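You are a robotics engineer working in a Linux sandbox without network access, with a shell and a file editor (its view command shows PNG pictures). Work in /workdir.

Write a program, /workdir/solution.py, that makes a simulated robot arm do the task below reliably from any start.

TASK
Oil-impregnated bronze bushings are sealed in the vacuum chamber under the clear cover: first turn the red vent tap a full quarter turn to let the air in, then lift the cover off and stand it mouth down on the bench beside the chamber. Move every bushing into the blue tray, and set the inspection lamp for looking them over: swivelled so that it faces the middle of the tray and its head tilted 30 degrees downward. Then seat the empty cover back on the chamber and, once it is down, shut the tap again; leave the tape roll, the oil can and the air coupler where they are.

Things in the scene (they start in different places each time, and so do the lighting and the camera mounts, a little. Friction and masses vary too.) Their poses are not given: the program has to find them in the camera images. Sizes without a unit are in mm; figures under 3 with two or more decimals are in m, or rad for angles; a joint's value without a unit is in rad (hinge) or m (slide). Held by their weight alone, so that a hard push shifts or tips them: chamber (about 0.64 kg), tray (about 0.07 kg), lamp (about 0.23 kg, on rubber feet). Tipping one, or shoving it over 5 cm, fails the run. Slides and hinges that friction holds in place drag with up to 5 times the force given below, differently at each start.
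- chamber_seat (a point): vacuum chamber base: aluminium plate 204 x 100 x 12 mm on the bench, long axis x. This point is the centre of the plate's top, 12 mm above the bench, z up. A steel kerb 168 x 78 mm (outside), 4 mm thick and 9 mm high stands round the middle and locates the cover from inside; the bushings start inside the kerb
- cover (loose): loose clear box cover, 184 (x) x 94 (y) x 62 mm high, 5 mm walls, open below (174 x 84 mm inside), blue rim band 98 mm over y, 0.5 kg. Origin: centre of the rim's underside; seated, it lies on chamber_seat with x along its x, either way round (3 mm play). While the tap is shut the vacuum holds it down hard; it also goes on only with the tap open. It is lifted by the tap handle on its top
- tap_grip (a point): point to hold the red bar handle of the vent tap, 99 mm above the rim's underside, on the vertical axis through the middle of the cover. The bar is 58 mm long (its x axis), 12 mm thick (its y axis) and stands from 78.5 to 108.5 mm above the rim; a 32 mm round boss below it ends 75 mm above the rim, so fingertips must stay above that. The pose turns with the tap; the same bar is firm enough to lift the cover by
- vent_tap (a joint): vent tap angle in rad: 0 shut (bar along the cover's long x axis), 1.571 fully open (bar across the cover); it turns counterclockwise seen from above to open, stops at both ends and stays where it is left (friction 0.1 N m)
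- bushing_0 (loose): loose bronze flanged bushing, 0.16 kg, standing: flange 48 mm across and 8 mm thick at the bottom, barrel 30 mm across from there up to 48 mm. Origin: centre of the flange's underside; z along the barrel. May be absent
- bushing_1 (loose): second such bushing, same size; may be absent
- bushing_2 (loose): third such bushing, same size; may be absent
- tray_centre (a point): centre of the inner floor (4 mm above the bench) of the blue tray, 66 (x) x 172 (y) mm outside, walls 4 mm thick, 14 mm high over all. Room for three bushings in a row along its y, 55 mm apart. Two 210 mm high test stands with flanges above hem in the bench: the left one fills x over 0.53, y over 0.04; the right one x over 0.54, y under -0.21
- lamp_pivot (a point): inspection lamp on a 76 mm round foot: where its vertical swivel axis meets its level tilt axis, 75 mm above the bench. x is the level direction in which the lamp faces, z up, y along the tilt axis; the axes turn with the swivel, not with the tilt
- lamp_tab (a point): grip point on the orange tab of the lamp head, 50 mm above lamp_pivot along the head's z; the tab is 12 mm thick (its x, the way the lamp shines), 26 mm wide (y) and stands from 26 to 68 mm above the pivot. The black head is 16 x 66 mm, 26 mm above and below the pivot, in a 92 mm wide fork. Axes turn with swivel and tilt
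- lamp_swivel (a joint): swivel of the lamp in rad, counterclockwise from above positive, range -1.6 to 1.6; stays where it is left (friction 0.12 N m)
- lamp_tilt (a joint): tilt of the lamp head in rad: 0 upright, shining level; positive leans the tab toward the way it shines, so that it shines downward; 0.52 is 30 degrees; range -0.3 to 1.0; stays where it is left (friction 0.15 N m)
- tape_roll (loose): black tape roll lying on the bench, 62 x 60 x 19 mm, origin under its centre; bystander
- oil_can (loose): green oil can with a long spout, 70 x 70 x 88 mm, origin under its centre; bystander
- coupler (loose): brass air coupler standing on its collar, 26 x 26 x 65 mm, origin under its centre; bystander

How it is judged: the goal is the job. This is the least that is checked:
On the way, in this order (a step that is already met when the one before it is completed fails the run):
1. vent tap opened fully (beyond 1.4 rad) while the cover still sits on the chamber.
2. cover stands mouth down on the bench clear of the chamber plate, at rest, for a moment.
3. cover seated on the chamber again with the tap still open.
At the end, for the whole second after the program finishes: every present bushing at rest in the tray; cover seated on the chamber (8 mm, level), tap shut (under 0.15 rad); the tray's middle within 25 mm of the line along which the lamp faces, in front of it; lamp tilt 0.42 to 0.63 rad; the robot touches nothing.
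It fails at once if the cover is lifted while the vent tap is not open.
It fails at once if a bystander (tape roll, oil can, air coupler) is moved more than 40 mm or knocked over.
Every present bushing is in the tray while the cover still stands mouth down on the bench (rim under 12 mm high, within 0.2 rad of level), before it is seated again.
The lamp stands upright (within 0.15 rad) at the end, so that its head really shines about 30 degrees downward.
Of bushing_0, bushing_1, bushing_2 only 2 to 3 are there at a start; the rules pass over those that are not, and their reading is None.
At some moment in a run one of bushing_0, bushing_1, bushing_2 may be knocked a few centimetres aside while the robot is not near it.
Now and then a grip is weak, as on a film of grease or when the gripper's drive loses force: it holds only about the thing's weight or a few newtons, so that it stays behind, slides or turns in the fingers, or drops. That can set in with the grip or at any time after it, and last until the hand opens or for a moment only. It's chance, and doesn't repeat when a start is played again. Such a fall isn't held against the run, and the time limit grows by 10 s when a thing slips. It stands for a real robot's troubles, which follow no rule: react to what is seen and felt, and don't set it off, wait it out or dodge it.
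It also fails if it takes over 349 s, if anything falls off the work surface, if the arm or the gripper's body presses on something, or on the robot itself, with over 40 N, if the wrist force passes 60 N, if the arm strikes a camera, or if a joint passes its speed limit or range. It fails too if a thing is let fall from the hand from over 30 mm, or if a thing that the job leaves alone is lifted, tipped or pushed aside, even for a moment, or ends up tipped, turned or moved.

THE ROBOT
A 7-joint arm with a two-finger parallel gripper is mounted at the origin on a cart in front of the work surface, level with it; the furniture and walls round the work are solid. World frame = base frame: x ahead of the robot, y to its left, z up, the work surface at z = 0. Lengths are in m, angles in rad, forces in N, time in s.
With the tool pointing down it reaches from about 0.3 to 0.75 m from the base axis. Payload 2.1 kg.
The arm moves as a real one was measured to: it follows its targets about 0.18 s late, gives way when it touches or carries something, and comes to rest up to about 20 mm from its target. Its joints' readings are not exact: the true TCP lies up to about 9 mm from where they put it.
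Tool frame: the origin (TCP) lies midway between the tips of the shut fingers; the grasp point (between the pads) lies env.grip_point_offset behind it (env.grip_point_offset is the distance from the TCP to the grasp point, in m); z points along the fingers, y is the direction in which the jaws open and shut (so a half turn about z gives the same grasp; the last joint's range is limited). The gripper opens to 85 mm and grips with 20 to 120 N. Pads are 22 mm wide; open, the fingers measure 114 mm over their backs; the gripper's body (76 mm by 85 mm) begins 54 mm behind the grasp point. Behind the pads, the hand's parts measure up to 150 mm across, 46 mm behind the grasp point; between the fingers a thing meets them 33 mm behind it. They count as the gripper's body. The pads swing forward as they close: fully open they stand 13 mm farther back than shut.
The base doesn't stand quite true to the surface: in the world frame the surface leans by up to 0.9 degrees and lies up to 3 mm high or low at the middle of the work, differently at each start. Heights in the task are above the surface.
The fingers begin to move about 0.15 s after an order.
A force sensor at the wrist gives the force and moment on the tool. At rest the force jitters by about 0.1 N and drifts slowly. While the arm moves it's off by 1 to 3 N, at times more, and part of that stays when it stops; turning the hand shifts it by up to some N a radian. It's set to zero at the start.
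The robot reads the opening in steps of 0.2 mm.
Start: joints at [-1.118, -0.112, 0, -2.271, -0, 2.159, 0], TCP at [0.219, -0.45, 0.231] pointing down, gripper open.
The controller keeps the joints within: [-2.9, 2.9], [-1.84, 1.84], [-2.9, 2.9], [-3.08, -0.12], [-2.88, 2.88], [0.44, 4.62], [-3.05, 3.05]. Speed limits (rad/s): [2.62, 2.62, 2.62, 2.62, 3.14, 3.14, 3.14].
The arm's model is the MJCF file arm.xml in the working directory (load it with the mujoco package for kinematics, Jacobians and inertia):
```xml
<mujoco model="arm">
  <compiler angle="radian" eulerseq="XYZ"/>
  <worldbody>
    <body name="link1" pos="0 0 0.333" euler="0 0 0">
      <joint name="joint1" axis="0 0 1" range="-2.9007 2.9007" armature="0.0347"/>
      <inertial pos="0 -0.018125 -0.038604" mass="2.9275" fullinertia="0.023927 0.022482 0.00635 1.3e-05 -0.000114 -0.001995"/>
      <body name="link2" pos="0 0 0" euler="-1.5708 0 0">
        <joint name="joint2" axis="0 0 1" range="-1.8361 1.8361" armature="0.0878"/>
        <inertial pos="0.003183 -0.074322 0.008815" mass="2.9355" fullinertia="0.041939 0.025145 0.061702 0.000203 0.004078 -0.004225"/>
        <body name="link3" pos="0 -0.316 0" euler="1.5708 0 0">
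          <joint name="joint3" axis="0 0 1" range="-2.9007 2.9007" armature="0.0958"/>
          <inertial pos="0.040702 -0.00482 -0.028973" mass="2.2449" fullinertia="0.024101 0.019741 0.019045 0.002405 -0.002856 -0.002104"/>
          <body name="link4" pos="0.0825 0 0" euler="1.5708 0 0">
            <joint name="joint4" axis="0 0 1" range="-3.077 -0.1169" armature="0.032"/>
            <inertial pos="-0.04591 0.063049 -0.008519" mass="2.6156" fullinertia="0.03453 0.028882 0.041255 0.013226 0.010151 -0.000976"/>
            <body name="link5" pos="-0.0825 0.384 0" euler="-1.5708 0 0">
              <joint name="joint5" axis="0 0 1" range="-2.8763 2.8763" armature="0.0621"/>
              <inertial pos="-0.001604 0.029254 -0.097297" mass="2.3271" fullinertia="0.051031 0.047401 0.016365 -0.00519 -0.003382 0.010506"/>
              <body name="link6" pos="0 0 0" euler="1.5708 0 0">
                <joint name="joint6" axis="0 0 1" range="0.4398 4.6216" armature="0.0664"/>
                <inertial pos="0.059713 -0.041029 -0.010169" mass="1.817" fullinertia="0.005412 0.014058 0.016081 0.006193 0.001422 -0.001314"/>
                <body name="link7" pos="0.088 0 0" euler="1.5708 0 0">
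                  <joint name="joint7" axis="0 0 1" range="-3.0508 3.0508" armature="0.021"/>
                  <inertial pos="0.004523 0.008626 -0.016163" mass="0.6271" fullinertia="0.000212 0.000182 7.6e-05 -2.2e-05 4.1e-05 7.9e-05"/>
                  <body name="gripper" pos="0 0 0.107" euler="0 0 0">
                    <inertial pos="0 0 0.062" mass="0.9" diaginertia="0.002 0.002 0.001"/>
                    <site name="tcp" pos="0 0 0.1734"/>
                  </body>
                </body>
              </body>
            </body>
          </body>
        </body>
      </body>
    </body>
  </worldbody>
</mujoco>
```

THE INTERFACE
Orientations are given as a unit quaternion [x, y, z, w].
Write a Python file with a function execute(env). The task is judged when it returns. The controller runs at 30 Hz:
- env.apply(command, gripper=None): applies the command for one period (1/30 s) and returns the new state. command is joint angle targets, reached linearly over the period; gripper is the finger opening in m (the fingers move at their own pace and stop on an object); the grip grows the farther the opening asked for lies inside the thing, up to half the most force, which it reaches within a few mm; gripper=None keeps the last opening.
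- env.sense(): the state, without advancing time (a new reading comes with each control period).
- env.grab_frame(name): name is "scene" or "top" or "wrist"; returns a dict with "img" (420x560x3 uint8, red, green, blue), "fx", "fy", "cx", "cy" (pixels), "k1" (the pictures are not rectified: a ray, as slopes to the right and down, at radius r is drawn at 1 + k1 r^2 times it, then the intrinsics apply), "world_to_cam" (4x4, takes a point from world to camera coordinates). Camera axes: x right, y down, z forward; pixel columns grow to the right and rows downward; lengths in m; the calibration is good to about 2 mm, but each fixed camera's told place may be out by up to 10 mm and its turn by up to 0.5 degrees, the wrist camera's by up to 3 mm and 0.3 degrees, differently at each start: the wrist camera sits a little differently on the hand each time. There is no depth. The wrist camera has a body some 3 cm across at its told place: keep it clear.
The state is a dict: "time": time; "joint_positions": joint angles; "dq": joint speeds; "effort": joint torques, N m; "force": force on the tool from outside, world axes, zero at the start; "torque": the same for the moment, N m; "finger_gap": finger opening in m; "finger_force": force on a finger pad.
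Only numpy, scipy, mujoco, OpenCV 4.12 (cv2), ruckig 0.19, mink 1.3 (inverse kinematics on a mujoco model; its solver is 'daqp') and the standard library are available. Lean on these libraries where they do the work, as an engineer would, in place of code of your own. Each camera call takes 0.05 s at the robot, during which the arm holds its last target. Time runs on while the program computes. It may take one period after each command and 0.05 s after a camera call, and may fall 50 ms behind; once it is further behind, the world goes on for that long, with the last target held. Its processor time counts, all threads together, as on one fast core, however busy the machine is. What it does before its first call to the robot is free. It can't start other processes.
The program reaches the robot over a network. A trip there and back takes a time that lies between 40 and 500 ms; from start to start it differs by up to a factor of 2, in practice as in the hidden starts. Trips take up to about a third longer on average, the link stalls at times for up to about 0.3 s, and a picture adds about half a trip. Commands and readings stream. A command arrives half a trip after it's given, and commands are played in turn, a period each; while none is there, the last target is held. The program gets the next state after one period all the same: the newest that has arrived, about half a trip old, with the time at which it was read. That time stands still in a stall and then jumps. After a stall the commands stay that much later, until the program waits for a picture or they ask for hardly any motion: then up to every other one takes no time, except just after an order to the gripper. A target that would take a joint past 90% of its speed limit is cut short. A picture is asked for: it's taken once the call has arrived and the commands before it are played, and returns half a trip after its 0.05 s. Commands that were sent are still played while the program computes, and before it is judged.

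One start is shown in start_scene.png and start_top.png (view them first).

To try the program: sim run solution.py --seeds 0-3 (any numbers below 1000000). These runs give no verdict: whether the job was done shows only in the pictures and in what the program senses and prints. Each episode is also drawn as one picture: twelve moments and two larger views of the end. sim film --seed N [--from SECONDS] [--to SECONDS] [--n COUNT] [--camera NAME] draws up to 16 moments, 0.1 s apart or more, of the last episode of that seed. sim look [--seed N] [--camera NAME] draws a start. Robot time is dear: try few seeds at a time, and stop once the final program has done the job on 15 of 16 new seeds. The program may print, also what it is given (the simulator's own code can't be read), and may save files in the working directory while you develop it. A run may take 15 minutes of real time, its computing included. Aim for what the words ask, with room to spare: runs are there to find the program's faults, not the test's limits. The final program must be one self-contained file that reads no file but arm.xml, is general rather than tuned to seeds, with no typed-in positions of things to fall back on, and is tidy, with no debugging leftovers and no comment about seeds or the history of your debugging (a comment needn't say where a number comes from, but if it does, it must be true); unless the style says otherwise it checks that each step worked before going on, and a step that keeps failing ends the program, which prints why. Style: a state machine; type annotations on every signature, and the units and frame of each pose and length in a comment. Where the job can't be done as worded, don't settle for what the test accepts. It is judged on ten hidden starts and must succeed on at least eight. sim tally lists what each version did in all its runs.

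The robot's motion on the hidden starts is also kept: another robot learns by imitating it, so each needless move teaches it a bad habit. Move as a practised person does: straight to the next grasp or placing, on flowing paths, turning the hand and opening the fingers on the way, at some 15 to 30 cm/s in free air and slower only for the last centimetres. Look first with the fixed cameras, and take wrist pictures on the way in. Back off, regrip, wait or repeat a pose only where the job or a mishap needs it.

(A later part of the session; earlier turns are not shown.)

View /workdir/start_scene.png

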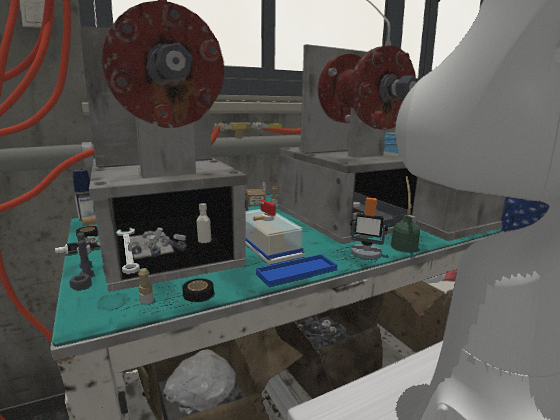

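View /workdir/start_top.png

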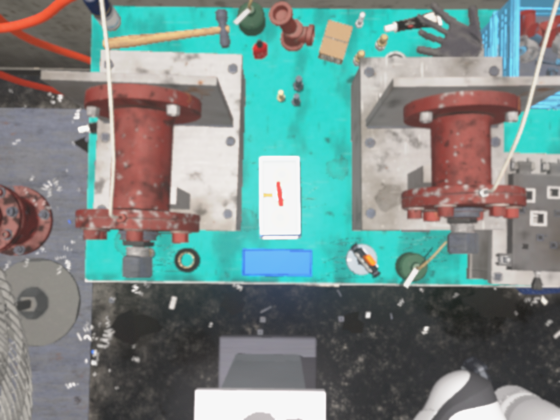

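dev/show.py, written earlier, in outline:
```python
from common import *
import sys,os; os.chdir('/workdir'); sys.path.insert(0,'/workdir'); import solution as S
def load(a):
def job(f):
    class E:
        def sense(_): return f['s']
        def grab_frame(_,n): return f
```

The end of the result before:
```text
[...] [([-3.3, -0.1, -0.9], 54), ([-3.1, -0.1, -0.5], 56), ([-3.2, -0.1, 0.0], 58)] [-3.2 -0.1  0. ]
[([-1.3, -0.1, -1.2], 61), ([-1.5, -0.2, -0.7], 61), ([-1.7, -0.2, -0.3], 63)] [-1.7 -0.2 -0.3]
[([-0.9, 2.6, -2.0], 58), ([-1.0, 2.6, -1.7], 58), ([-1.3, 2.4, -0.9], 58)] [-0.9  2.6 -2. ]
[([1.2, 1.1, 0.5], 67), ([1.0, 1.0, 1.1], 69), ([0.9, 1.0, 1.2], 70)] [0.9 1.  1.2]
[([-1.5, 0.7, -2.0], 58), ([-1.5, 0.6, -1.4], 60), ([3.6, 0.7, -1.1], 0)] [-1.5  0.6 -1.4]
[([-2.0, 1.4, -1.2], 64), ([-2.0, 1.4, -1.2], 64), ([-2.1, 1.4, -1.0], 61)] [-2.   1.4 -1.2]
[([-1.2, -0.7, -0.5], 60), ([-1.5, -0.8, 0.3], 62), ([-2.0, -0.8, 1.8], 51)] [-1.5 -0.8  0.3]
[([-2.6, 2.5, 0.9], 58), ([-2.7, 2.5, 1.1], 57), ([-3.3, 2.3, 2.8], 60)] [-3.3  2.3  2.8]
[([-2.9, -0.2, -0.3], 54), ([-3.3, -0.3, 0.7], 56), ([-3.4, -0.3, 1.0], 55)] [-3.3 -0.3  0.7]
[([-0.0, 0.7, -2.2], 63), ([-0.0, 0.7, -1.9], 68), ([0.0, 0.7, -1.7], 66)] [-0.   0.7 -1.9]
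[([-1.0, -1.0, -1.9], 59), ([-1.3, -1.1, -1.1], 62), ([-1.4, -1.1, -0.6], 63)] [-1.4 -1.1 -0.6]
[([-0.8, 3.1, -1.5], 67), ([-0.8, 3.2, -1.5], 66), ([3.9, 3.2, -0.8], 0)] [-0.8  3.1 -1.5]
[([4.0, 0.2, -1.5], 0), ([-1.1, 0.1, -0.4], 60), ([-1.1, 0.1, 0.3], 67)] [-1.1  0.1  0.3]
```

```bash
cd /workdir/dev; python - <<'E'
from show import *
rng=np.random.default_rng(0)
L=load('3913496'); f=L['pics'][14]; j=job(f); j.camera_shift=np.array([-.0011,0,0]); j.inspected=True; v=j.look(); print(j.tray); 
try: print(j.look_over_work(v))
except S.Setback as e: print(e)
print(j.tray,[S.relative(j.tray,b)[:3] for b in j.bushings],S.wrap(j.lamp[3]-j.facing_for_tray())*S.apart(j.lamp,j.tray))
bad=n=0
for fn in sorted(glob.glob('/workdir/data/run_*'))[-8:]:
    L=pickle.load(open(fn,'rb'))
    for f in L['pics']:
        if f['st'] not in('lift_bushing','inspect'): continue
        j=job(f); v=j.look(); r=S.fit_tray(v,j.tray,j.cover.pose)
        for k in range(5):
            d=S.make_pose(*rng.uniform(-.025,.025,2)*[1,1.5],0,rng.uniform(-.45,.45)); q=S.fit_tray(v,r+d,j.cover.pose); n+=1
            if q is None or S.apart(q,r)>.002: bad+=1; print(f['st'],d[:4],None if q is None else (q-r)[:4])
print(bad,n)
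E
```

```text
[ 0.4681 -0.0824 -0.0013 -0.062   0.      0.    ]
State.DONE
[ 0.4779 -0.0786 -0.0005 -0.2562  0.      0.    ] [array([-0.0011, -0.0408,  0.0023]), array([0.005 , 0.0462, 0.002 ])] 0.014636134426348655
0 180
```

```bash
cd /workdir; md5sum solution.py; sim run solution.py --seeds 200-203 | grep -v -E "drawn|printed"; sim run solution.py --seeds 204-207 | grep -v -E "drawn|printed"
```

```text
0342b68f53dbb46abee672a668576dbe  solution.py
seed 200: ran (46.75 s, 0.42 s of it while the program computed)
  peaks (forces smoothed over 0.04 s; joint_speed as a share of its limit): {'wrist_N': 21.45, 'joint_speed': 0.54}
    Done: 2 bushings in the tray, lamp set, chamber shut.
seed 201: ran (46.64 s, 0.33 s of it while the program computed)
  peaks (forces smoothed over 0.04 s; joint_speed as a share of its limit): {'wrist_N': 23.53, 'joint_speed': 0.54}
    Done: 2 bushings in the tray, lamp set, chamber shut.
seed 202: ran (53.61 s, 0.57 s of it while the program computed)
  peaks (forces smoothed over 0.04 s; joint_speed as a share of its limit): {'wrist_N': 20.81, 'joint_speed': 0.53}
    Done: 3 bushings in the tray, lamp set, chamber shut.
seed 203: ran (46.73 s, 0.37 s of it while the program computed)
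  peaks (forces smoothed over 0.04 s; joint_speed as a share of its limit): {'wrist_N': 21.47, 'joint_speed': 0.53}
    Done: 2 bushings in the tray, lamp set, chamber shut.
4 run
seed 204: ran (65.46 s, 0.67 s of it while the program computed)
  peaks (forces smoothed over 0.04 s; joint_speed as a share of its limit): {'wrist_N': 21.12, 'joint_speed': 0.55}
    32.1 s, PLACE_BUSHING: the bushings in the tray leave no room
    Done: 3 bushings in the tray, lamp set, chamber shut.
seed 205: ran (47.36 s, 0.46 s of it while the program computed)
  peaks (forces smoothed over 0.04 s; joint_speed as a share of its limit): {'wrist_N': 23.84, 'joint_speed': 0.52}
    Done: 2 bushings in the tray, lamp set, chamber shut.
seed 206: ran (59.28 s, 0.64 s of it while the program computed)
  peaks (forces smoothed over 0.04 s; joint_speed as a share of its limit): {'wrist_N': 22.28, 'joint_speed': 0.52}
    29.1 s, LIFT_BUSHING: the bushing slipped from the fingers
    33.2 s, LIFT_BUSHING: the bushing slipped from the fingers
    Done: 3 bushings in the tray, lamp set, chamber shut.
seed 207: ran (44.56 s, 0.53 s of it while the program computed)
  peaks (forces smoothed over 0.04 s; joint_speed as a share of its limit): {'wrist_N': 23.58, 'joint_speed': 0.53}
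    Done: 2 bushings in the tray, lamp set, chamber shut.
4 run
```

```bash
cd /workdir; sim film --seed 206 --from 27.4 --to 34.9 --n 16 --camera wrist; cat > dev/ends.py <<'E'
import cv2,glob,sys,os,numpy as np
ims=[]
for s in range(int(sys.argv[1]),int(sys.argv[2])+1):
    f=max(glob.glob('/workdir/pics/film_*_%d.png'%s),key=os.path.getmtime); im=cv2.imread(f)[675:,:600].copy(); cv2.putText(im,str(s),(5,440),0,.8,(0,255,255),2); ims.append(cv2.resize(im,None,fx=.8,fy=.8,interpolation=cv2.INTER_AREA))
cv2.imwrite('/workdir/pics/ends.png',np.vstack([np.hstack(ims[i:i+4]) for i in range(0,len(ims),4)]))
E
python dev/ends.py 200 207; ls -t pics/part_* | head -1 | xargs -I{} cp {} pics/a.png
```

View /workdir/pics/a.png

View /workdir/pics/ends.png

```text
picture: /workdir/pics/part_6_206.png
```

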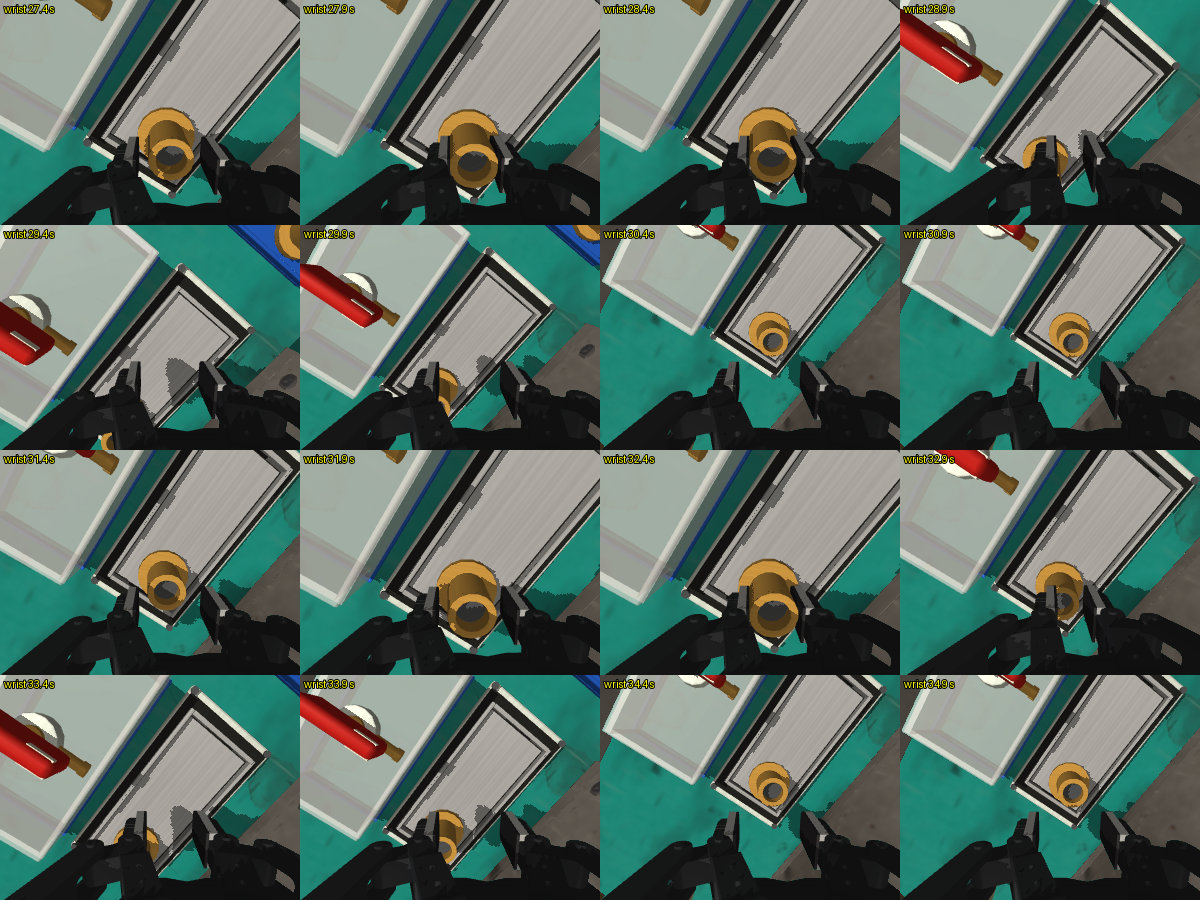

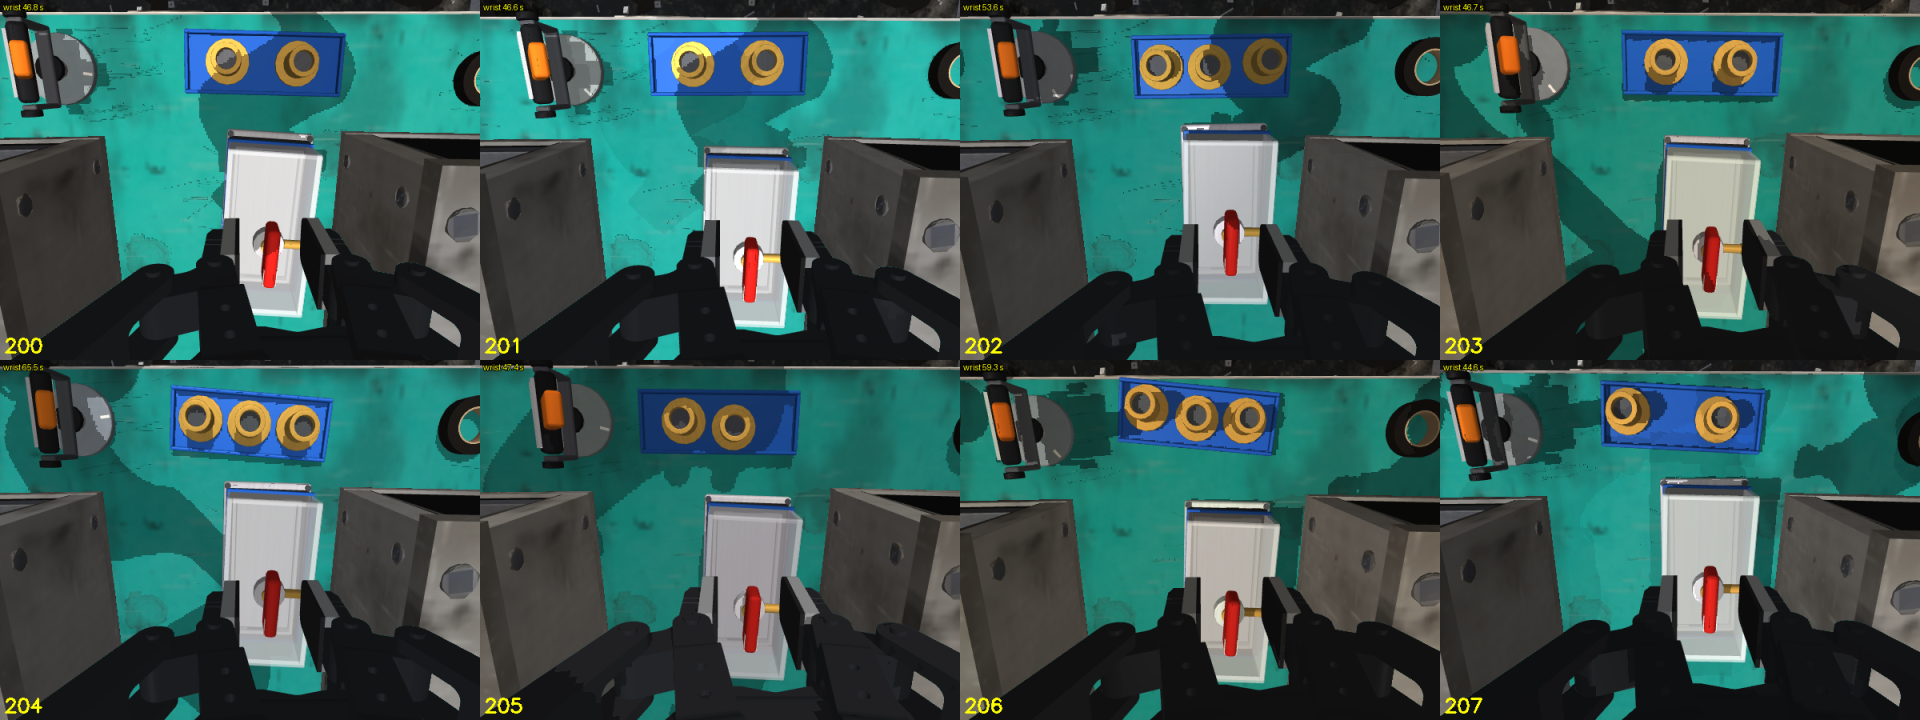

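```bash
cd /workdir; sim run solution.py --seeds 208-211 | grep -v -E "drawn|printed"; sim run solution.py --seeds 212-215 | grep -v -E "drawn|printed"; python dev/ends.py 208 215; sim tally | tail -3; md5sum solution.py
```

View /workdir/pics/ends.png

```text
seed 208: ran (67.11 s, 0.58 s of it while the program computed)
  peaks (forces smoothed over 0.04 s; joint_speed as a share of its limit): {'wrist_N': 20.61, 'joint_speed': 0.55}
    32.5 s, PLACE_BUSHING: the bushings in the tray leave no room
    Done: 3 bushings in the tray, lamp set, chamber shut.
seed 209: ran (48.63 s, 0.38 s of it while the program computed)
  peaks (forces smoothed over 0.04 s; joint_speed as a share of its limit): {'wrist_N': 20.8, 'joint_speed': 0.64}
    22.0 s, LIFT_BUSHING: the bushing slipped from the fingers
    Done: 2 bushings in the tray, lamp set, chamber shut.
seed 210: ran (51.78 s, 0.47 s of it while the program computed)
  peaks (forces smoothed over 0.04 s; joint_speed as a share of its limit): {'wrist_N': 22.44, 'joint_speed': 0.54}
    Done: 3 bushings in the tray, lamp set, chamber shut.
seed 211: ran (43.37 s, 0.42 s of it while the program computed)
  peaks (forces smoothed over 0.04 s; joint_speed as a share of its limit): {'wrist_N': 21.39, 'joint_speed': 0.52}
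    Done: 2 bushings in the tray, lamp set, chamber shut.
4 run
seed 212: ran (43.78 s, 0.23 s of it while the program computed)
  peaks (forces smoothed over 0.04 s; joint_speed as a share of its limit): {'wrist_N': 21.57, 'joint_speed': 0.53}
    Done: 2 bushings in the tray, lamp set, chamber shut.
seed 213: ran (44.11 s, 0.35 s of it while the program computed)
  peaks (forces smoothed over 0.04 s; joint_speed as a share of its limit): {'wrist_N': 21.22, 'joint_speed': 0.55}
    Done: 2 bushings in the tray, lamp set, chamber shut.
seed 214: ran (52.93 s, 0.57 s of it while the program computed)
  peaks (forces smoothed over 0.04 s; joint_speed as a share of its limit): {'wrist_N': 20.73, 'joint_speed': 0.54}
    Done: 3 bushings in the tray, lamp set, chamber shut.
seed 215: ran (44.22 s, 0.2 s of it while the program computed)
  peaks (forces smoothed over 0.04 s; joint_speed as a share of its limit): {'wrist_N': 20.64, 'joint_speed': 0.51}
    Done: 2 bushings in the tray, lamp set, chamber shut.
4 run
version 19, solution.py: 8 runs, on seeds 100-107; peak wrist force 23 N, highest fall 1 mm, largest shift of a thing to be left alone 0 mm
version 20, dev/wrap.py: 1 runs, on seeds 106; peak wrist force 21 N, highest fall 0 mm, largest shift of a thing to be left alone 0 mm
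version 21, solution.py as it stands: 16 runs, on seeds 200-215; peak wrist force 24 N, highest fall 0 mm, largest shift of a thing to be left alone 0 mm
0342b68f53dbb46abee672a668576dbe  solution.py
```

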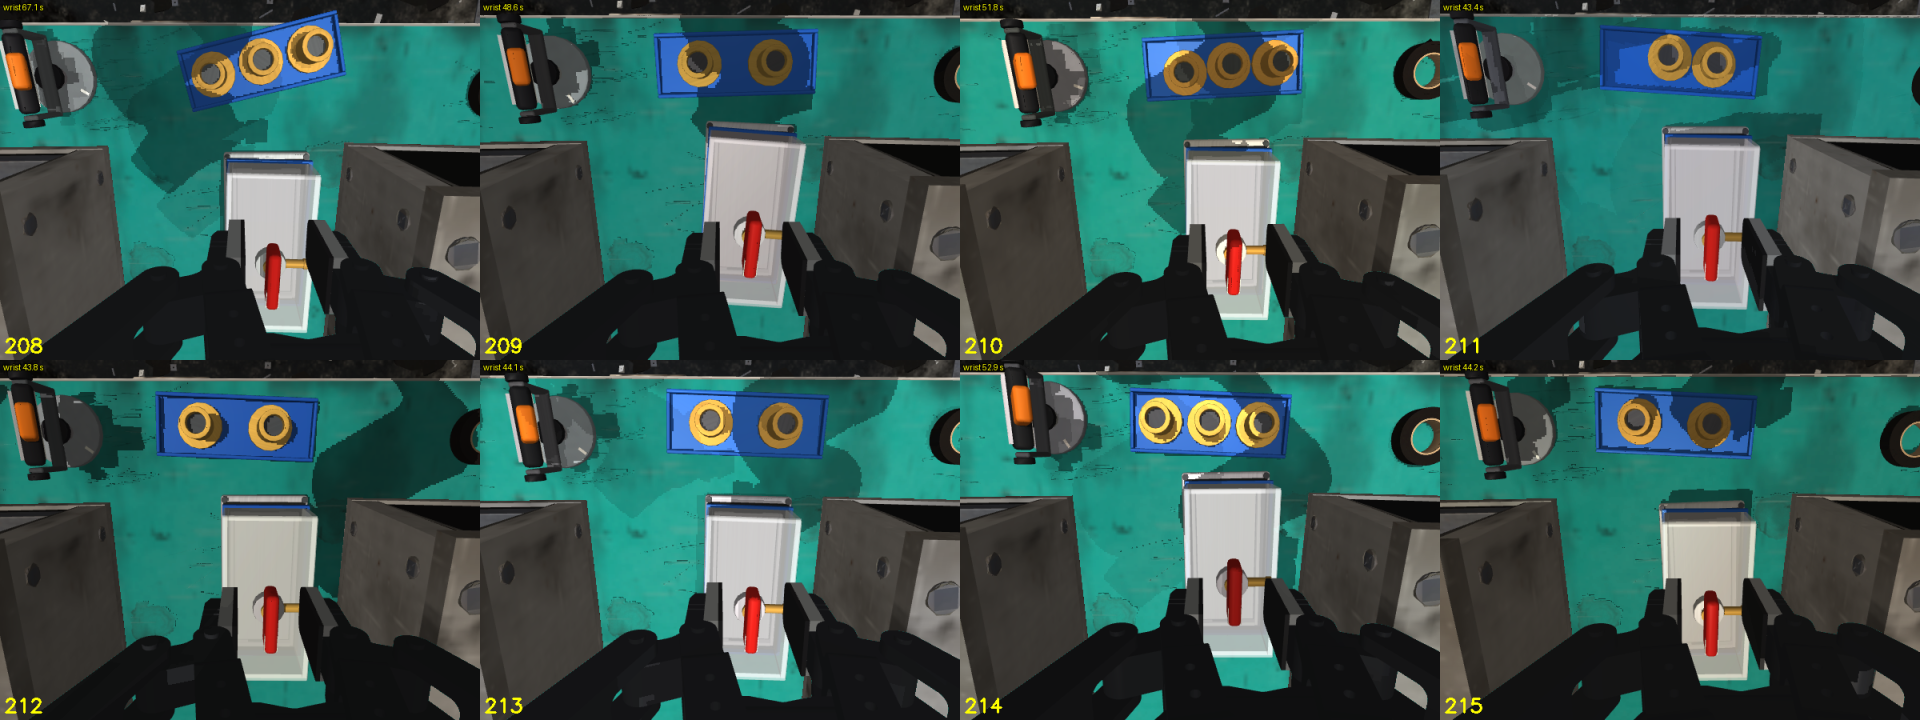

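```bash
cd /workdir; sim film --seed 208 --from 17 --to 47 --n 16 --camera wrist; ls -t pics/part_* | head -1 | xargs -I{} cp {} pics/a.png; sim film --seed 204 --from 17 --to 47 --n 16 --camera wrist; ls -t pics/part_* | head -1 | xargs -I{} cp {} pics/a1.png; grep -n -E "open\(|\.xml|import " solution.py; wc -l solution.py
```

View /workdir/pics/a.png

View /workdir/pics/a1.png

```text
picture: /workdir/pics/part_7_208.png
picture: /workdir/pics/part_8_204.png
9:from __future__ import annotations
11:from collections import Counter, deque
12:from collections.abc import Callable, Sequence
13:from dataclasses import dataclass
14:from enum import Enum, auto
15:from functools import cached_property
16:from typing import Any, NoReturn
18:import cv2
19:import mink
20:import mujoco
21:import numpy as np
22:import ruckig
23:from scipy.ndimage import binary_fill_holes, uniform_filter1d
24:from scipy.optimize import least_squares
848:        self.env, self.arm = env, Arm(env, mujoco.MjModel.from_xml_path("arm.xml"))
1561 solution.py
```

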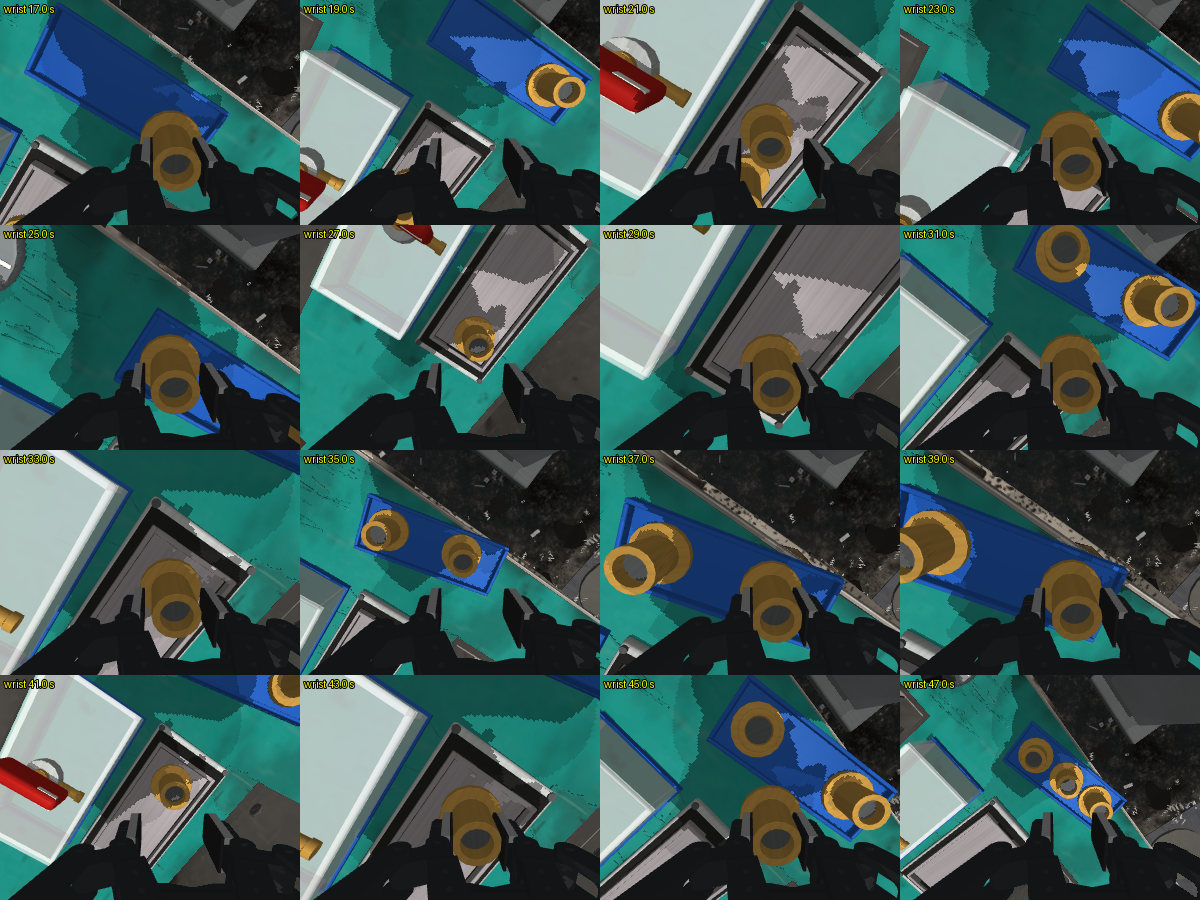

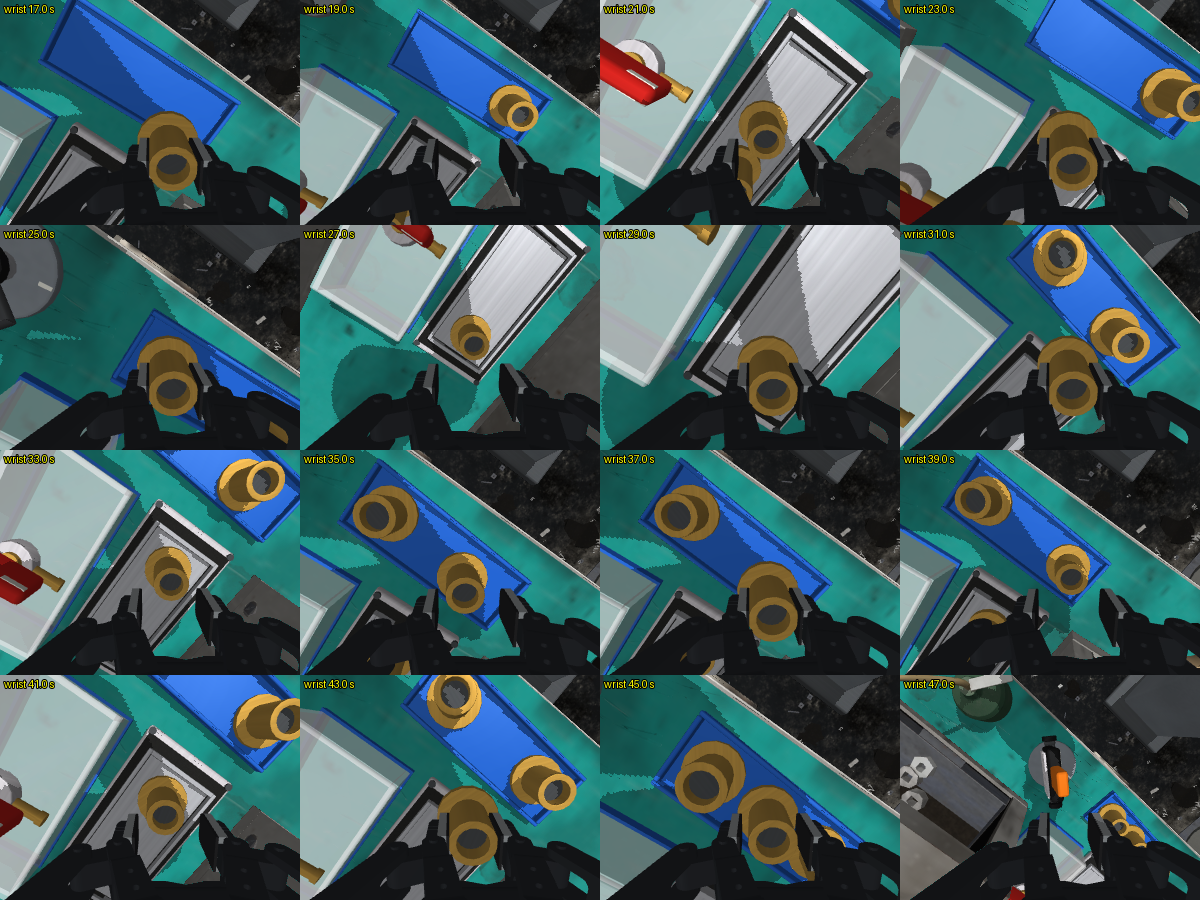

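```bash
cd /workdir && md5sum solution.py && wc -l solution.py && grep -n -i "seed\|debug\|open(" solution.py; sim tally
```

```text
0342b68f53dbb46abee672a668576dbe  solution.py
1561 solution.py
versions 1-9: 41 runs
version 10, dev/fault_11.py: 1 runs, on seeds 11; peak wrist force 22 N, highest fall 56 mm, largest shift of a thing to be left alone 0 mm
version 11, dev/fault_12.py: 1 runs, on seeds 12; peak wrist force 10 N, highest fall 17 mm, largest shift of a thing to be left alone 0 mm
version 12, dev/fault_10.py: 1 runs, on seeds 10; peak wrist force 21 N, highest fall 36 mm, largest shift of a thing to be left alone 0 mm
version 13, dev/wrap.py: 3 runs, on seeds 13-15; peak wrist force 22 N, highest fall 0 mm, largest shift of a thing to be left alone 0 mm
version 14, dev/fault_17.py: 1 runs, on seeds 17; peak wrist force 22 N, highest fall 1 mm, largest shift of a thing to be left alone 0 mm
version 15, dev/fault_16.py: 1 runs, on seeds 16; peak wrist force 23 N, highest fall 0 mm, largest shift of a thing to be left alone 0 mm
version 16, dev/fault_18.py: 1 runs, on seeds 18; peak wrist force 21 N, highest fall 15 mm, largest shift of a thing to be left alone 0 mm
version 17, dev/fault_15.py: 1 runs, on seeds 15; peak wrist force 22 N, highest fall 0 mm, largest shift of a thing to be left alone 0 mm
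version 18, dev/fault_18.py: 1 runs, on seeds 18; peak wrist force 21 N, highest fall 2 mm, largest shift of a thing to be left alone 0 mm
version 19, solution.py: 8 runs, on seeds 100-107; peak wrist force 23 N, highest fall 1 mm, largest shift of a thing to be left alone 0 mm
version 20, dev/wrap.py: 1 runs, on seeds 106; peak wrist force 21 N, highest fall 0 mm, largest shift of a thing to be left alone 0 mm
version 21, solution.py as it stands: 16 runs, on seeds 200-215; peak wrist force 24 N, highest fall 0 mm, largest shift of a thing to be left alone 0 mm
```

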